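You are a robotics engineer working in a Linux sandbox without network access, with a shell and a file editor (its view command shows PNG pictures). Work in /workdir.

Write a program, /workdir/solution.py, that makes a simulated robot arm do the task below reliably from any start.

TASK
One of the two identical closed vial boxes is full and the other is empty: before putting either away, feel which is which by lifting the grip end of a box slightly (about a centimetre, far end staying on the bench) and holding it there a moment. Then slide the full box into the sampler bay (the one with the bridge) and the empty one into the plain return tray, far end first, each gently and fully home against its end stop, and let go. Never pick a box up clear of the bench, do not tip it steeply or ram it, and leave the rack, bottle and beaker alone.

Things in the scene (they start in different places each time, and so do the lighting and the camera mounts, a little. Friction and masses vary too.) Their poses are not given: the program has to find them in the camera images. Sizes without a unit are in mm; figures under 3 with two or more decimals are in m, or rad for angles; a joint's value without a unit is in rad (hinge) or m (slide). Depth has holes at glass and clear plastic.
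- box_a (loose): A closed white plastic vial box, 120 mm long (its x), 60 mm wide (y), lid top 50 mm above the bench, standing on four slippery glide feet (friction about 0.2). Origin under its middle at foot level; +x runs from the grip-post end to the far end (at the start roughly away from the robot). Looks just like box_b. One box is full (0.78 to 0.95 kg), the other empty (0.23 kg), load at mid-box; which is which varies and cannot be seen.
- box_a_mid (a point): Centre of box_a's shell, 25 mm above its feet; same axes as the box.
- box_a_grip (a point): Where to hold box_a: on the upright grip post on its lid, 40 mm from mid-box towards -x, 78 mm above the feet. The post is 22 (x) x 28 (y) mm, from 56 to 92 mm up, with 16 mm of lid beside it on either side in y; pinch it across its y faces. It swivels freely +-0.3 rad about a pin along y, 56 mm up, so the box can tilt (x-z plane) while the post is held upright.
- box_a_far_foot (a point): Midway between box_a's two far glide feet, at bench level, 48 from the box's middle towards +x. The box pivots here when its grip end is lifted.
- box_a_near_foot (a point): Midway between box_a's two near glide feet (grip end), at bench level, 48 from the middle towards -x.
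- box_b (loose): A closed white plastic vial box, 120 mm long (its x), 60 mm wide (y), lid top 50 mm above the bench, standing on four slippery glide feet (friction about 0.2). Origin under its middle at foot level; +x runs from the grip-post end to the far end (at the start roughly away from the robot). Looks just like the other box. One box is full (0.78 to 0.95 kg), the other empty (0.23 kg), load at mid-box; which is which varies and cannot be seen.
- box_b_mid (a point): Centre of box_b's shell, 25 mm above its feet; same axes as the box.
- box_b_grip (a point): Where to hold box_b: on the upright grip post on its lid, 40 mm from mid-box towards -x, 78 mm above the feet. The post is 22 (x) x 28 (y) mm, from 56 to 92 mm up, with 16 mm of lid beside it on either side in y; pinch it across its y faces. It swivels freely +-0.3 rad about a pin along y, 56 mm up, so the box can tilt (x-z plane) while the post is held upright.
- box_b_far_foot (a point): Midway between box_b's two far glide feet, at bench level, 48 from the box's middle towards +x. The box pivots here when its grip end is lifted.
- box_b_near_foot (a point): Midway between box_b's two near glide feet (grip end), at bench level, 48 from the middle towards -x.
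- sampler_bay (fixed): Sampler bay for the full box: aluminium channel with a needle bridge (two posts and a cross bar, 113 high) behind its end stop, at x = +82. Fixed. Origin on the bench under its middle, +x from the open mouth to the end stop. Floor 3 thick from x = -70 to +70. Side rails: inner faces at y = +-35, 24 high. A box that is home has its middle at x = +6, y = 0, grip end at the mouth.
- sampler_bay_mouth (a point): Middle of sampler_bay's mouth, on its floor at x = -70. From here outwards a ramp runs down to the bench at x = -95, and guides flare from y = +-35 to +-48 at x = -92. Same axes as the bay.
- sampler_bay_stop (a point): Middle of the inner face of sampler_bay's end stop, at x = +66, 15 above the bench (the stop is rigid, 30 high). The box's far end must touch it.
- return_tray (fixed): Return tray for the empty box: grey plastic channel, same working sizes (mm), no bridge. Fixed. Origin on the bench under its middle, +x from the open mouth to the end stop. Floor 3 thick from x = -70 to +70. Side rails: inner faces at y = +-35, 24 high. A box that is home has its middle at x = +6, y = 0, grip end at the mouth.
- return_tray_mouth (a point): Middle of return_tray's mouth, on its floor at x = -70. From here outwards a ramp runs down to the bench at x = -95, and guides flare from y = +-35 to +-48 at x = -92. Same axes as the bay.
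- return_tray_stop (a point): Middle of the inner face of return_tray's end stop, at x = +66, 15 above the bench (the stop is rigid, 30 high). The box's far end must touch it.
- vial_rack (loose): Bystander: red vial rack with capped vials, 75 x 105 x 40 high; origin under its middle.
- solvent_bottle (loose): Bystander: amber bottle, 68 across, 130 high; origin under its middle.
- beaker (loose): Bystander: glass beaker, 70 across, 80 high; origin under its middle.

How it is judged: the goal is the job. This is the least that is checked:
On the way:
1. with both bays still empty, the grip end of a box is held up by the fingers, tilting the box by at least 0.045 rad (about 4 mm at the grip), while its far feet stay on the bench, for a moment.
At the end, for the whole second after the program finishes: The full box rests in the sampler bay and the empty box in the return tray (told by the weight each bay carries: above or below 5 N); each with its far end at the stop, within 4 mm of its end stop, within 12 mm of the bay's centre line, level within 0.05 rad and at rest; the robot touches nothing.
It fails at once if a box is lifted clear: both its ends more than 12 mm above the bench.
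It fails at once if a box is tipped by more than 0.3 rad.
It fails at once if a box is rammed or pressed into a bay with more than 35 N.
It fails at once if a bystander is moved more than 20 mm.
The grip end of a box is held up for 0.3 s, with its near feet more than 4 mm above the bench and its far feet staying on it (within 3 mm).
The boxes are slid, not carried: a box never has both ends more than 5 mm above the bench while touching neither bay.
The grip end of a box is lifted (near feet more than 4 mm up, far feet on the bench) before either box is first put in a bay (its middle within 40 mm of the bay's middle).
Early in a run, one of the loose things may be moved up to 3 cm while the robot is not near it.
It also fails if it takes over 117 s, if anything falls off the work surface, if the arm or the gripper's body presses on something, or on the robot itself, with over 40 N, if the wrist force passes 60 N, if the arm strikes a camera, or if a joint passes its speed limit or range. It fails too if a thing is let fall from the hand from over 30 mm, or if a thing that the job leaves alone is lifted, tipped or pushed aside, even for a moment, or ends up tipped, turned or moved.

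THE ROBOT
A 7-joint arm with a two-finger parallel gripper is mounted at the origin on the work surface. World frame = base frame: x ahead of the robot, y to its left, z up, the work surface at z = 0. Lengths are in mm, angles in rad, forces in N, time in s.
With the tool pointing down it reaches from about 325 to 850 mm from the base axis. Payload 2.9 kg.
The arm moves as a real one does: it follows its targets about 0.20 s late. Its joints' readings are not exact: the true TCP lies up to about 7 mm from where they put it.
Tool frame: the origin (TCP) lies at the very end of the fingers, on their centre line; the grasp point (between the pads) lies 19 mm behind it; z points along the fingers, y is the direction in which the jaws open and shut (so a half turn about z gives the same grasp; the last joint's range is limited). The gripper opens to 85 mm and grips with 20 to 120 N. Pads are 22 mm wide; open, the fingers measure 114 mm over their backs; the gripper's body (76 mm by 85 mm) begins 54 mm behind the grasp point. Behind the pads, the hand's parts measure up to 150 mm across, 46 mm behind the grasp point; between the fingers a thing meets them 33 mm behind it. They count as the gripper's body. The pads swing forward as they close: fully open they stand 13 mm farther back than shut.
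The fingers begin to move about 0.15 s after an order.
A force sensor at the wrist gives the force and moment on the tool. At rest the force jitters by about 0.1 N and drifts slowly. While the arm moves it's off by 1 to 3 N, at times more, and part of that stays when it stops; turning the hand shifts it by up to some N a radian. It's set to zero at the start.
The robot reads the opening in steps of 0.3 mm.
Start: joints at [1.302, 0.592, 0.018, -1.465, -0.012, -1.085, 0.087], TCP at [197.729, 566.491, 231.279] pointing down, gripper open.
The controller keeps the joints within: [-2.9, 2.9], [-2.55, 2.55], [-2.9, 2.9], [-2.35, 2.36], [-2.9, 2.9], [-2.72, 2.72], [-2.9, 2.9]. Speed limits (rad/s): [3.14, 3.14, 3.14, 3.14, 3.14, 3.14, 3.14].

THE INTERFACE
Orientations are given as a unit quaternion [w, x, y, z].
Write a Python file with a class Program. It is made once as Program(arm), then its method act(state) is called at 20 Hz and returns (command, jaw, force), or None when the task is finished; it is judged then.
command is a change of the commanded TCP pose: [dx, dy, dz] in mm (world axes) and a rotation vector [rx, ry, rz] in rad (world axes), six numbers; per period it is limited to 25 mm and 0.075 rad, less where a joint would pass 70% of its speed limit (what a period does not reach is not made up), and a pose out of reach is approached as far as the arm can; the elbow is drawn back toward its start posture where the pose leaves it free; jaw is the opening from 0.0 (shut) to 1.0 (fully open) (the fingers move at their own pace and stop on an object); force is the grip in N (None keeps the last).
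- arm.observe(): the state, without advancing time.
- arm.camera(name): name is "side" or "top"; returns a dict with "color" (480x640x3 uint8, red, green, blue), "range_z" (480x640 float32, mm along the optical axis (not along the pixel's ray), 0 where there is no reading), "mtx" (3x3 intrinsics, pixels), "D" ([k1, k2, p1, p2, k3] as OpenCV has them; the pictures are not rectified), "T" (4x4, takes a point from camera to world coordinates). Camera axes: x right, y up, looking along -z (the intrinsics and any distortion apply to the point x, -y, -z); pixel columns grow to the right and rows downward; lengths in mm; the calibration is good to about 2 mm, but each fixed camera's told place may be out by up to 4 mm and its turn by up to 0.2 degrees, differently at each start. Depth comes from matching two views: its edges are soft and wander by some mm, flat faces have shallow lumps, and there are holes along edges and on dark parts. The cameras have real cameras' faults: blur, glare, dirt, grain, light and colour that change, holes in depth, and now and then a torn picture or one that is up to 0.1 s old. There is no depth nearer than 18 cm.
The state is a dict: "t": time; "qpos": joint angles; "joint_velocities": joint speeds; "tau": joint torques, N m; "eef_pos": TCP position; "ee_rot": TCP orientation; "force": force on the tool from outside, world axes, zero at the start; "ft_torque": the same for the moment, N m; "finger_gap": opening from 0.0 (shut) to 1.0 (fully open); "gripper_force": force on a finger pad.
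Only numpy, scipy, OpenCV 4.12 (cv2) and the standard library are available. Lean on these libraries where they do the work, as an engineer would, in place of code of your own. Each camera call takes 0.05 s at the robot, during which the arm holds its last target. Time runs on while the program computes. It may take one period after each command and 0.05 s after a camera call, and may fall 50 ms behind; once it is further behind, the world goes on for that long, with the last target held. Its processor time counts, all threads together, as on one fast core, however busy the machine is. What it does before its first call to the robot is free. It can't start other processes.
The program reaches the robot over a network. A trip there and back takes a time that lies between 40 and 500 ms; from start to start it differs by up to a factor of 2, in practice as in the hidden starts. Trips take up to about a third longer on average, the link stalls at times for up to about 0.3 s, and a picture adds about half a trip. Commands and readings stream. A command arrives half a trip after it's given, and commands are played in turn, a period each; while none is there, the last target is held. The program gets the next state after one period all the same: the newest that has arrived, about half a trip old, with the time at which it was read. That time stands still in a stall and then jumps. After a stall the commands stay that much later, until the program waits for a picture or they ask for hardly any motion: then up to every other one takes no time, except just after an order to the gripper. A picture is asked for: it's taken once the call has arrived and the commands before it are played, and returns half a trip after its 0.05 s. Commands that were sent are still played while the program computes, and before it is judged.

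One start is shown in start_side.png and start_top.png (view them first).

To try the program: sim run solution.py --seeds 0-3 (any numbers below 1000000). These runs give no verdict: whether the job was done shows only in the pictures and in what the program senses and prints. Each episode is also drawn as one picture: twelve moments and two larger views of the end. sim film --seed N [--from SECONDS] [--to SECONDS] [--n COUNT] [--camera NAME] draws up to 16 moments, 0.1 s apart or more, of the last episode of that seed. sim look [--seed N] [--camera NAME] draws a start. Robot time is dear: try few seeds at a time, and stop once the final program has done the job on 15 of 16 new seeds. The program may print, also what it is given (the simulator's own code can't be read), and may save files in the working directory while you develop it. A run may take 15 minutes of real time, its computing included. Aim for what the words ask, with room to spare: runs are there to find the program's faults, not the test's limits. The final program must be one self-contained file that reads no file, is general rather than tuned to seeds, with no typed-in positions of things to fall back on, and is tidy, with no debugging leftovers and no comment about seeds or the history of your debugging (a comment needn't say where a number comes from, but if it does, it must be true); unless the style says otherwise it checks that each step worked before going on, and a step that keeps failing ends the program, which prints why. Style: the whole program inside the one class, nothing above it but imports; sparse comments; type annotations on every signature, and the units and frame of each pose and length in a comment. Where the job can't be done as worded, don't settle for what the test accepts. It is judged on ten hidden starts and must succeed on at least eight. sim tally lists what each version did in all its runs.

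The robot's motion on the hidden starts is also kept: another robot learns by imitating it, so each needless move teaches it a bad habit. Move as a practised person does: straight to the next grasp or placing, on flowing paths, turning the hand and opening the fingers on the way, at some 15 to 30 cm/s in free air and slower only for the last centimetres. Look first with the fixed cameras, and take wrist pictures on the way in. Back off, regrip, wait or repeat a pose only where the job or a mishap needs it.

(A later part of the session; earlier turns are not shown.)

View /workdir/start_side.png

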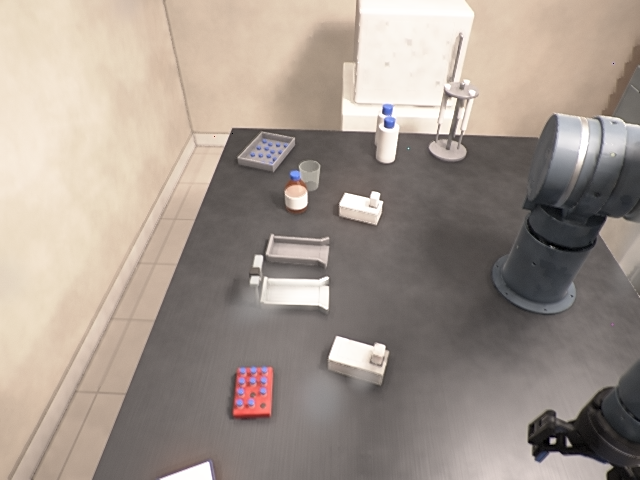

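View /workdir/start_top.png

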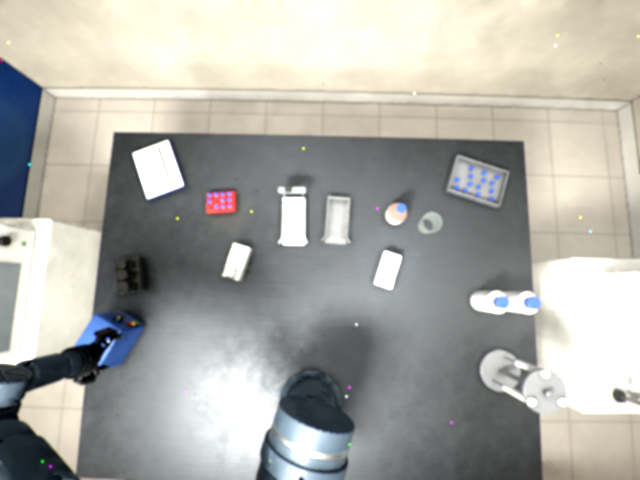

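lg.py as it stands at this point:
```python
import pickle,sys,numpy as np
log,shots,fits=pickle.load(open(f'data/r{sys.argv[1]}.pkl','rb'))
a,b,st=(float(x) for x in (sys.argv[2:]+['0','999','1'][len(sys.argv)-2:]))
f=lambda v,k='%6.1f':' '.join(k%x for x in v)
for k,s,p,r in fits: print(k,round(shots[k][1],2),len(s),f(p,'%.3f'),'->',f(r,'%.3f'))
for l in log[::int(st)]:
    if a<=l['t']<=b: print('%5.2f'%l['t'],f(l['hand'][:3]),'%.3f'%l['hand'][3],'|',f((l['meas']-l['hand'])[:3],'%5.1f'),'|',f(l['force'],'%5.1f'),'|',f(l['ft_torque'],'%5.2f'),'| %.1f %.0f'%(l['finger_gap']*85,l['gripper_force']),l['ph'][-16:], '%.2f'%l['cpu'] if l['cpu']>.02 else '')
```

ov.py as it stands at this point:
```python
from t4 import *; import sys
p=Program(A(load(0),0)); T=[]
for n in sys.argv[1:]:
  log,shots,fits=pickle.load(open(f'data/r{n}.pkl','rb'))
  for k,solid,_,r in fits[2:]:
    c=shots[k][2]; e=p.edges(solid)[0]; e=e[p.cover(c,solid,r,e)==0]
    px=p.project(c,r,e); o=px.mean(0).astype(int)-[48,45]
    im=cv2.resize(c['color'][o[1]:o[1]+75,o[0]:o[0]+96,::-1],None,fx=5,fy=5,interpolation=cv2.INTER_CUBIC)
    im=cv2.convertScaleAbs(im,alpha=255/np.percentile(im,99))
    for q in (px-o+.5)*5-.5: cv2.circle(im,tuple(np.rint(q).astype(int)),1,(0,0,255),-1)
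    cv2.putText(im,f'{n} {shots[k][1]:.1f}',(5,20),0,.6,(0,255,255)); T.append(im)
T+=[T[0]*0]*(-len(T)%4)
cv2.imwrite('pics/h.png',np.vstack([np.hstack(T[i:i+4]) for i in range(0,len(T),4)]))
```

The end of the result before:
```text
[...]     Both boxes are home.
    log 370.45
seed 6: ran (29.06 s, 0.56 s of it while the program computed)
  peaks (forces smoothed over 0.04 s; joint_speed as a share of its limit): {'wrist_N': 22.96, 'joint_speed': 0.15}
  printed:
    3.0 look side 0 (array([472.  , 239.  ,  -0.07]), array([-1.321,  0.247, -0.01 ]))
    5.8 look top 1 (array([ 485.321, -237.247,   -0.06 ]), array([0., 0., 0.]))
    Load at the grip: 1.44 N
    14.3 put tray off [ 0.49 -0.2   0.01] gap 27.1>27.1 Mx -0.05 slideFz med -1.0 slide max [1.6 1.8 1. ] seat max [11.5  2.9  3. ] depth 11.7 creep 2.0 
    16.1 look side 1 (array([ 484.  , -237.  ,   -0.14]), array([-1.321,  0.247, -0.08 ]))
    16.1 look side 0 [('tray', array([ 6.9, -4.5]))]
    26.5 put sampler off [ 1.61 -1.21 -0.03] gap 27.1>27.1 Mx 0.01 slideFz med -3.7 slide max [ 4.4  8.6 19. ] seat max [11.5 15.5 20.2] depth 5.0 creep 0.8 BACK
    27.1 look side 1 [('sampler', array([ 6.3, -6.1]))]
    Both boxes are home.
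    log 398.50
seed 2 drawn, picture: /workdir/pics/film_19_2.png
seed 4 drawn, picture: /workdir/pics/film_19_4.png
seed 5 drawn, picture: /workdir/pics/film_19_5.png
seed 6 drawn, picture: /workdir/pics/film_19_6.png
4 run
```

```bash
cd /workdir; python3 lg.py 398.50 17.3 26.6 2; python3 lg.py 371.21 17.2 18.6 1; python3 ov.py 398.50 371.21 362.18
```

View /workdir/pics/h.png

```text
1 0.66 7 656.000 -96.000 -0.060 -> 656.000 -93.000 -0.075
1 0.66 7 668.000 76.000 0.120 -> 670.500 80.000 0.095
2 3.46 2 472.000 244.000 -0.180 -> 472.000 239.000 -0.070
3 5.35 1 472.000 239.000 -0.070 -> 471.500 239.000 -0.075
5 16.62 2 488.000 -232.000 -0.180 -> 484.000 -237.000 -0.140
5 16.62 2 664.000 -84.000 0.000 -> 662.500 -98.000 -0.105
6 18.82 1 484.000 -237.000 -0.140 -> 484.500 -233.500 -0.150
7 20.74 1 484.497 -233.439 -0.150 -> 482.997 -234.939 -0.115
8 27.57 2 676.000 84.000 0.000 -> 677.500 73.000 0.050
17.32  444.9 -231.6   69.3 -0.140 |   0.0  -0.9  41.9 |  -0.4  -0.2  -0.6 | -0.03 -0.01  0.01 | 62.0 0 grasp/descend 
17.41  444.9 -231.6   60.9 -0.140 |   0.4   0.7  49.5 |   0.2   0.3  -0.4 | -0.02  0.01  0.02 | 62.0 0 grasp/descend 
17.53  444.9 -231.6   58.0 -0.140 |   2.9   1.3  49.4 |   0.9  -0.4   0.4 | -0.03  0.00  0.02 | 62.0 0 grasp/descend 
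17.63  444.9 -231.6   58.0 -0.140 |   3.8   1.4  41.5 |  -0.0  -0.4  -0.2 | -0.02 -0.01  0.02 | 62.0 0 grasp/pinch/wait 
17.73  444.9 -231.6   58.0 -0.140 |   1.9   1.8  30.5 |   0.4  -0.8  -0.3 | -0.04  0.02  0.01 | 62.0 0 grasp/pinch/wait 
17.81  444.9 -231.6   58.0 -0.140 |   1.3   1.9  22.3 |   0.4  -0.5   0.1 | -0.02 -0.01  0.02 | 62.0 0 grasp/pinch 
17.93  444.9 -231.6   59.0 -0.140 |   0.4   1.7   9.4 |   0.6  -1.8  -0.9 | -0.03 -0.00  0.03 | 62.0 0 grasp/pinch 
18.02  444.9 -231.6   60.0 -0.140 |   0.5   2.4   3.0 |  -0.1  -0.8  -0.6 | -0.05  0.01  0.02 | 62.0 0 grasp/pinch 
18.11  444.9 -231.6   61.0 -0.140 |   1.5   3.4   0.2 |   0.4  -1.0  -0.5 | -0.01 -0.01  0.02 | 62.0 0 grasp/pinch 
18.22  444.9 -231.6   62.0 -0.140 |   2.5   3.3  -0.9 |   0.3  -0.6  -0.0 | -0.04 -0.01  0.02 | 62.0 0 grasp/pinch 
18.29  444.9 -231.6   62.0 -0.140 |   2.6   3.4  -1.0 |   0.4  -0.6  -0.2 | -0.03  0.00  0.01 | 57.4 0 grasp/pinch 
18.88  444.8 -230.9   62.1 -0.139 |   2.7   2.7  -0.8 |  -1.6  -2.1   7.8 | -0.36  0.36 -0.05 | 27.1 55 y/put_away/slide 
18.97  444.5 -224.9   62.2 -0.134 |   3.0  -3.3  -0.9 |  -1.5  -1.9   7.9 | -0.37  0.36 -0.06 | 27.1 55 y/put_away/slide 
19.05  444.0 -213.1   62.4 -0.124 |   3.6 -15.1  -1.1 |  -1.5  -1.9   7.8 | -0.37  0.35 -0.06 | 27.1 55 y/put_away/slide 
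19.15  443.4 -196.6   62.5 -0.110 |   4.1 -31.6  -1.2 |  -1.6  -1.9   8.0 | -0.37  0.37 -0.05 | 27.1 55 y/put_away/slide 
19.27  442.9 -179.8   62.7 -0.095 |   4.6 -48.4  -1.4 |  -1.6  -1.9   8.0 | -0.37  0.37 -0.05 | 27.1 55 y/put_away/slide 
19.37  442.6 -162.9   62.9 -0.081 |   4.8 -64.6  -1.7 |   1.4  -8.8  11.7 | -1.73 -0.29 -0.13 | 27.1 56 y/put_away/slide 
19.48  447.2 -192.9   62.9 -0.081 |  -0.2 -25.7  -1.8 |   2.4 -16.3  16.7 | -3.57 -0.32 -0.16 | 27.1 56 ut_away/back_off 
19.53  447.2 -222.9   62.9 -0.081 |  -0.7  10.8  -1.8 |   0.3 -14.7  15.6 | -3.26 -0.11 -0.19 | 27.1 56 ut_away/back_off 
19.68  447.2 -225.5   63.5 -0.082 |  -2.4  36.8  -2.3 |   0.7 -12.3  13.6 | -2.77  0.04 -0.06 | 27.1 56 ut_away/back_off 
19.78  446.1 -228.2   63.4 -0.108 |  -1.4  54.5  -2.3 |  -2.6   3.8  14.5 |  0.27  0.89 -0.05 | 27.1 56 ut_away/back_off 
19.84  445.0 -231.2   62.2 -0.136 |  -0.1  55.1  -1.0 |   2.4  14.2  16.8 |  3.18 -0.32  0.17 | 27.1 57 ut_away/back_off 
19.98  444.9 -231.6   62.0 -0.140 |   2.9  29.4   1.3 |   1.1  -2.0  -4.8 | -0.23 -0.27  0.09 | 27.1 55 ay/back_off/wait 
20.08  444.9 -231.6   62.0 -0.140 |   2.5  15.7   2.1 |   0.7  -0.1  -4.5 |  0.07 -0.05  0.10 | 27.1 55 ay/back_off/wait 
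20.15  444.9 -231.6   62.0 -0.140 |   2.2  12.7   2.4 |  -0.3   0.9  -3.6 |  0.18  0.14  0.11 | 27.1 55 ay/back_off/wait 
20.15  444.9 -231.6   62.0 -0.140 |   2.2  12.7   2.4 |  -0.3   0.9  -3.6 |  0.18  0.14  0.11 | 27.1 55 ay/back_off/wait 
20.38  444.8 -230.8   62.0 -0.139 |   4.2   5.9   1.5 |   1.1   0.7  -5.4 |  0.17 -0.11  0.11 | 27.1 55 y/put_away/slide 0.04
20.87  444.6 -225.0   62.0 -0.135 |   2.6  -3.6   2.5 |   0.8  -0.1  -4.8 |  0.13 -0.10  0.08 | 27.1 55 y/put_away/slide 
20.92  444.1 -213.3   62.0 -0.127 |   3.0 -15.4   2.5 |   0.7   0.2  -4.7 |  0.13 -0.10  0.09 | 27.1 55 y/put_away/slide 
21.07  443.7 -197.0   62.0 -0.115 |   3.5 -31.8   2.5 |   0.9   0.0  -5.0 |  0.13 -0.11  0.10 | 27.1 55 y/put_away/slide 
21.18  443.3 -180.2   62.0 -0.102 |   3.7 -48.6   2.6 |   0.8   0.1  -5.4 |  0.13 -0.11  0.08 | 27.1 55 y/put_away/slide 
21.27  443.1 -163.5   62.0 -0.090 |   3.9 -64.8   2.7 |  -0.9  -2.2  -5.0 | -0.45  0.19 -0.06 | 27.1 55 y/put_away/slide 
21.38  443.0 -146.7   62.0 -0.078 |   1.5 -70.1   0.9 |   1.8  -2.3  -4.5 | -0.57  0.04 -0.12 | 27.1 55 y/put_away/slide 
21.48  443.1 -130.0   62.1 -0.066 |   0.1 -72.9  -0.8 |   2.4  -3.5   1.2 | -0.86 -0.22 -0.03 | 27.1 55 y/put_away/slide 
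21.56  443.4 -113.3   62.2 -0.053 |  -0.2 -77.2  -0.7 |   0.3  -4.2  -0.5 | -0.68 -0.06 -0.06 | 27.1 55 y/put_away/slide 
21.65  443.8  -96.5   62.2 -0.041 |  -0.7 -78.7  -0.7 |  -0.5  -3.6  -2.1 | -0.80 -0.02 -0.13 | 27.1 55 y/put_away/slide 
21.77  444.5  -79.8   62.2 -0.029 |  -1.5 -74.7  -0.7 |   0.3  -2.6  -2.5 | -0.60 -0.01 -0.12 | 27.1 55 y/put_away/slide 
21.86  445.4  -63.1   62.2 -0.017 |  -2.5 -77.4  -0.6 |   0.2  -1.6  -2.6 | -0.51 -0.01 -0.12 | 27.1 55 y/put_away/slide 
21.98  446.6  -46.4   62.2 -0.005 |  -3.6 -74.6  -0.6 |   0.5  -0.5  -5.7 | -0.47 -0.00 -0.12 | 27.1 55 y/put_away/slide 
22.07  448.1  -29.7   62.2 0.007 |  -4.9 -76.0  -0.5 |   0.2  -2.6  -4.0 | -0.47  0.00 -0.13 | 27.1 55 y/put_away/slide 
22.18  450.1  -13.1   62.2 0.019 |  -6.4 -75.9  -0.5 |   0.3  -2.5  -4.8 | -0.49 -0.00 -0.13 | 27.1 55 y/put_away/slide 
22.26  452.7    3.4   62.2 0.031 |  -8.5 -79.7  -0.4 |  -0.5  -2.7  -4.7 | -0.48  0.01 -0.12 | 27.1 55 y/put_away/slide 
22.34  456.2   19.8   62.2 0.043 | -11.3 -82.5  -0.4 |  -2.7  -3.2  -4.6 | -0.47  0.02 -0.13 | 27.1 55 y/put_away/slide 
22.47  461.1   35.8   62.2 0.054 | -14.6 -77.9  -0.4 |   0.3  -0.9  -5.3 | -0.46  0.02 -0.12 | 27.1 55 y/put_away/slide 
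22.57  468.3   50.2   62.2 0.064 | -20.6 -74.5  -0.2 |   0.5  -2.5  -4.7 | -0.43 -0.02 -0.13 | 27.1 55 y/put_away/slide 
22.67  476.6   57.8   62.2 0.069 | -28.5 -67.2  -0.2 |  -0.3  -1.2  -6.1 | -0.43 -0.04 -0.13 | 27.1 55 y/put_away/slide 
22.77  485.2   59.5   62.2 0.070 | -35.7 -52.9   0.2 |  -2.5  -3.0  -4.4 | -0.53  0.40 -0.14 | 27.1 55 y/put_away/slide 
22.85  493.5   60.3   62.2 0.070 | -37.7 -40.0   1.9 |   0.9  -1.8  -5.6 | -0.47  0.05 -0.13 | 27.1 55 y/put_away/slide 
22.92  501.9   61.1   62.2 0.070 | -41.7 -29.8   3.3 |  -0.1  -0.7  -4.2 | -0.40  0.09 -0.11 | 27.1 55 y/put_away/slide 
23.07  510.3   61.9   62.4 0.070 | -39.5 -10.8   3.2 |  -1.8  -0.9  -3.0 | -0.11  0.43 -0.05 | 27.1 55 y/put_away/slide 
23.17  518.7   62.7   62.8 0.070 | -39.5  -7.2   2.5 |  -2.8  -2.2  -4.0 | -0.19  0.41 -0.01 | 27.1 55 y/put_away/slide 
23.23  527.0   63.5   63.1 0.070 | -42.3  -5.3   1.6 |  -0.4  -1.9  -3.8 | -0.18  0.41 -0.01 | 27.1 55 y/put_away/slide 
23.38  535.4   64.3   63.4 0.070 | -39.5  -0.2   0.7 |  -4.1  -1.2  -2.7 | -0.25  0.69 -0.02 | 27.1 55 y/put_away/slide 
23.45  543.8   65.1   63.7 0.070 | -41.5   1.3   0.5 |  -3.9  -0.1  -2.9 |  0.02  0.74  0.05 | 27.1 55 y/put_away/slide 
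23.57  552.2   65.9   64.0 0.070 | -38.6   0.9   0.7 |  -3.5   0.1  -1.3 |  0.13  0.90  0.08 | 27.1 55 y/put_away/slide 
23.67  560.5   66.7   64.3 0.070 | -38.6  -0.0   0.7 |  -1.2  -0.8  -4.0 |  0.01  0.39  0.05 | 27.1 55 y/put_away/slide 
23.76  568.9   67.5   64.7 0.070 | -39.2  -0.7   0.7 |  -1.6  -1.4  -4.1 | -0.02  0.36  0.04 | 27.1 55 y/put_away/slide 
23.88  577.3   68.3   65.0 0.070 | -38.0  -0.9   0.7 |  -2.4   0.2  -3.0 |  0.03  0.41  0.05 | 27.1 55 y/put_away/slide 
23.93  585.7   69.0   65.2 0.070 | -41.5  -1.2   0.6 |  -1.4   0.1  -3.8 |  0.02  0.41  0.05 | 27.1 55 y/put_away/slide 
24.07  594.1   69.8   65.2 0.070 | -38.0  -1.0   1.0 |  -1.1   0.2  -3.6 |  0.04  0.41  0.06 | 27.1 55 y/put_away/slide 
24.14  602.2   70.6   65.2 0.070 | -40.6  -1.2   1.3 |  -1.1  -1.2  -3.1 |  0.04  0.42  0.06 | 27.1 55 y/put_away/slide 
24.27  608.9   71.3   65.0 0.070 | -36.9  -0.9   1.8 |  -1.5  -0.3  -4.0 |  0.04  0.41  0.06 | 27.1 55 y/put_away/slide 
24.38  614.4   71.8   64.5 0.070 | -33.3  -0.6   2.6 |  -1.2   0.2  -3.1 |  0.02  0.41  0.05 | 27.1 55 y/put_away/slide 
24.48  618.9   72.2   64.1 0.070 | -29.4  -0.2   3.2 |  -2.2  -0.6  -4.7 |  0.01  0.41  0.04 | 27.1 55 y/put_away/slide 
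24.52  622.6   72.6   63.7 0.070 | -28.9  -0.2   3.6 |  -1.7  -0.8  -3.4 |  0.01  0.40  0.04 | 27.1 55 y/put_away/slide 
24.67  625.7   72.9   63.4 0.070 | -20.9   0.6   3.7 |  -1.7   0.8  -4.1 | -0.00  0.35  0.04 | 27.1 55 y/put_away/slide 
24.76  628.1   73.1   63.2 0.070 | -17.3   0.9   3.7 |  -2.0  -0.8  -3.6 | -0.00  0.30  0.03 | 27.1 55 y/put_away/slide 
24.85  630.1   73.3   63.0 0.070 | -14.4   1.2   3.5 |  -1.5  -0.2  -4.3 | -0.02  0.30  0.04 | 27.1 55 y/put_away/slide 
24.97  631.8   73.4   62.8 0.070 | -10.8   1.5   3.3 |  -0.4  -0.9  -4.0 | -0.04  0.28  0.03 | 27.1 55 y/put_away/slide 
25.06  632.7   73.5   62.7 0.070 |  -8.3   1.7   3.2 |  -0.8   0.1  -4.0 | -0.04  0.28  0.02 | 27.1 55 y/put_away/slide 
25.18  633.4   73.6   62.7 0.070 |  -5.5   2.0   3.0 |  -0.5   0.2  -3.9 | -0.03  0.26  0.02 | 27.1 55 y/put_away/slide 
25.27  634.2   73.7   62.7 0.070 |  -3.8   2.2   2.8 |  -0.9  -0.8  -3.8 | -0.04  0.26  0.02 | 27.1 55 t_away/seat/seat 
25.38  635.0   73.8   62.7 0.070 |  -2.6   2.3   2.7 |  -0.9  -0.6  -3.7 | -0.03  0.24  0.02 | 27.1 55 t_away/seat/seat 
25.45  635.8   73.8   62.7 0.070 |  -2.3   2.4   2.5 |  -0.7  -0.2  -3.7 | -0.02  0.22  0.02 | 27.1 55 t_away/seat/seat 
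25.57  636.6   73.9   62.7 0.070 |  -1.9   2.4   2.4 |  -0.8  -0.9  -4.2 | -0.03  0.24  0.02 | 27.1 55 t_away/seat/seat 
25.67  637.4   74.0   62.7 0.070 |  -1.9   2.4   2.5 |  -0.7  -0.7  -4.2 | -0.03  0.24  0.01 | 27.1 55 t_away/seat/seat 
25.77  638.2   74.1   62.7 0.070 |  -1.8   2.4   2.5 |  -0.8  -0.5  -3.9 | -0.03  0.23  0.01 | 27.1 55 t_away/seat/seat 
25.88  639.0   74.1   62.7 0.070 |  -1.9   2.3   2.4 |  -1.7  -1.2  -3.9 | -0.14  0.43  0.04 | 27.1 55 t_away/seat/seat 
25.97  637.5   74.0   62.7 0.070 |  -0.3   2.4   2.3 |  -3.7  -0.9  -1.6 | -0.06  0.88  0.07 | 27.1 55 y/seat/seat/wait 
26.01  637.5   74.0   62.7 0.070 |  -0.3   2.3   2.3 |  -5.2  -0.9  -0.4 | -0.09  1.16  0.09 | 27.1 55 way/release/wait 
26.16  637.5   74.0   62.7 0.070 |  -0.2   2.2   2.3 |  -8.7  -1.3   2.6 | -0.11  1.95  0.13 | 27.1 56 way/release/wait 
26.27  637.5   74.0   62.7 0.070 |  -0.1   2.0   2.2 | -10.5  -1.3   5.3 | -0.08  2.41  0.17 | 27.1 56 way/release/wait 
26.37  637.5   74.0   62.7 0.070 |  -0.1   2.0   2.2 | -11.2  -1.2   5.8 | -0.13  2.51  0.17 | 27.1 56 way/release/wait 
26.48  637.5   74.0   63.4 0.070 |   3.1   2.7   1.9 |   3.6   0.5   0.4 |  0.05 -0.32  0.02 | 35.4 0 withdraw 
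26.55  637.5   74.0   68.9 0.070 |   2.5   2.6  -3.6 |   0.5  -0.5   0.3 | -0.01 -0.05  0.02 | 46.6 0 withdraw 
1 0.66 7 672.000 124.000 0.120 -> 671.000 130.000 0.100
1 0.66 7 652.000 -108.000 -0.060 -> 653.000 -98.500 -0.025
2 3.33 2 472.000 240.000 -0.480 -> 470.500 238.500 -0.245
3 5.42 1 470.500 238.500 -0.245 -> 470.000 242.500 -0.265
5 16.27 2 480.000 -224.000 -0.240 -> 481.500 -224.500 -0.245
5 16.27 2 656.000 -96.000 0.000 -> 661.500 -105.000 0.005
6 18.14 1 481.500 -224.500 -0.245 -> 482.000 -220.000 -0.290
7 25.82 2 680.000 132.000 0.000 -> 679.000 122.000 0.090
17.28  443.0 -219.6   58.0 -0.245 |   2.1   1.1  26.1 |   0.1   0.1   1.1 | -0.01 -0.01 -0.00 | 62.0 0 grasp/pinch/wait 
17.33  443.0 -219.6   58.0 -0.245 |   2.3   1.6  21.3 |   0.1   0.7   0.7 | -0.01 -0.01 -0.01 | 62.0 0 grasp/pinch 
17.37  443.0 -219.6   58.0 -0.245 |   2.2   1.9  17.9 |   0.2   1.8  -0.1 | -0.00 -0.01 -0.00 | 62.0 0 grasp/pinch 
17.43  443.0 -219.6   58.5 -0.245 |   1.6   2.4  11.6 |  -0.4   0.6  -0.8 | -0.01  0.00  0.00 | 62.0 0 grasp/pinch 
17.49  443.0 -219.6   59.0 -0.245 |   1.0   2.7   5.8 |  -0.2  -0.5  -1.0 | -0.01  0.01 -0.01 | 62.0 0 grasp/pinch 
17.53  443.0 -219.6   59.5 -0.245 |   0.8   2.8   3.1 |  -0.0   0.3  -0.2 | -0.02  0.00  0.00 | 62.0 0 grasp/pinch 
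17.56  443.0 -219.6   60.0 -0.245 |   0.8   2.8   1.7 |   0.1   0.3  -0.3 | -0.02  0.00  0.00 | 62.0 0 grasp/pinch 
17.64  443.0 -219.6   60.5 -0.245 |   1.2   2.7   0.1 |  -0.6  -0.4  -0.0 | -0.01  0.00 -0.00 | 62.0 0 grasp/pinch 
17.68  443.0 -219.6   61.0 -0.245 |   1.6   2.6  -0.4 |  -0.5  -0.4  -0.4 | -0.01 -0.01 -0.00 | 60.6 0 grasp/pinch 
17.73  443.0 -219.6   61.5 -0.245 |   2.0   2.5  -0.8 |  -0.2  -0.4  -0.1 | -0.03 -0.01  0.00 | 53.7 0 grasp/pinch 
17.77  443.0 -219.6   62.0 -0.245 |   1.9   2.5  -1.4 |  -0.4  -0.4  -0.4 | -0.01 -0.01 -0.01 | 47.7 0 grasp/pinch 
17.81  443.0 -219.6   62.0 -0.245 |   1.8   2.6  -1.4 |  -0.4  -0.1  -0.1 | -0.01  0.01  0.00 | 42.6 0 grasp/wait 0.03
18.19  443.0 -218.8   62.0 -0.244 |   2.2   1.6  -1.2 |   0.2  -0.7   3.9 | -0.10 -0.05 -0.02 | 27.1 54 y/put_away/slide 
18.23  442.8 -216.6   62.0 -0.241 |   2.3  -0.6  -1.2 |   0.0  -0.7   3.9 | -0.11 -0.04 -0.01 | 27.1 54 y/put_away/slide 
18.27  442.7 -213.0   62.0 -0.237 |   2.4  -4.3  -1.1 |   0.3  -0.7   0.8 | -0.18 -0.06 -0.00 | 27.1 54 y/put_away/slide 
18.32  442.5 -207.8   62.0 -0.230 |   2.5  -9.2  -0.8 |   0.4  -0.4  -1.4 | -0.07 -0.06 -0.01 | 27.1 54 y/put_away/slide 
18.37  442.2 -201.2   62.0 -0.222 |   2.5 -15.5  -0.2 |   0.3  -0.4  -1.0 | -0.03 -0.06 -0.00 | 27.1 54 y/put_away/slide 
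18.43  441.9 -193.2   62.0 -0.212 |   2.5 -23.4   0.5 |  -0.5  -0.0  -1.1 | -0.03 -0.02 -0.00 | 27.1 54 y/put_away/slide 
18.48  441.7 -184.9   62.0 -0.202 |   3.0 -31.7   1.0 |  -0.0   0.1  -1.6 | -0.05 -0.02 -0.01 | 27.1 54 y/put_away/slide 
18.53  441.4 -176.6   62.0 -0.192 |   3.5 -40.1   1.5 |  -0.1   0.2  -2.0 | -0.05 -0.03 -0.01 | 27.1 54 y/put_away/slide 
18.58  441.2 -168.2   62.0 -0.181 |   4.0 -48.4   2.0 |  -0.0  -1.3  -1.4 | -0.22 -0.04 -0.03 | 27.1 54 y/put_away/slide
```

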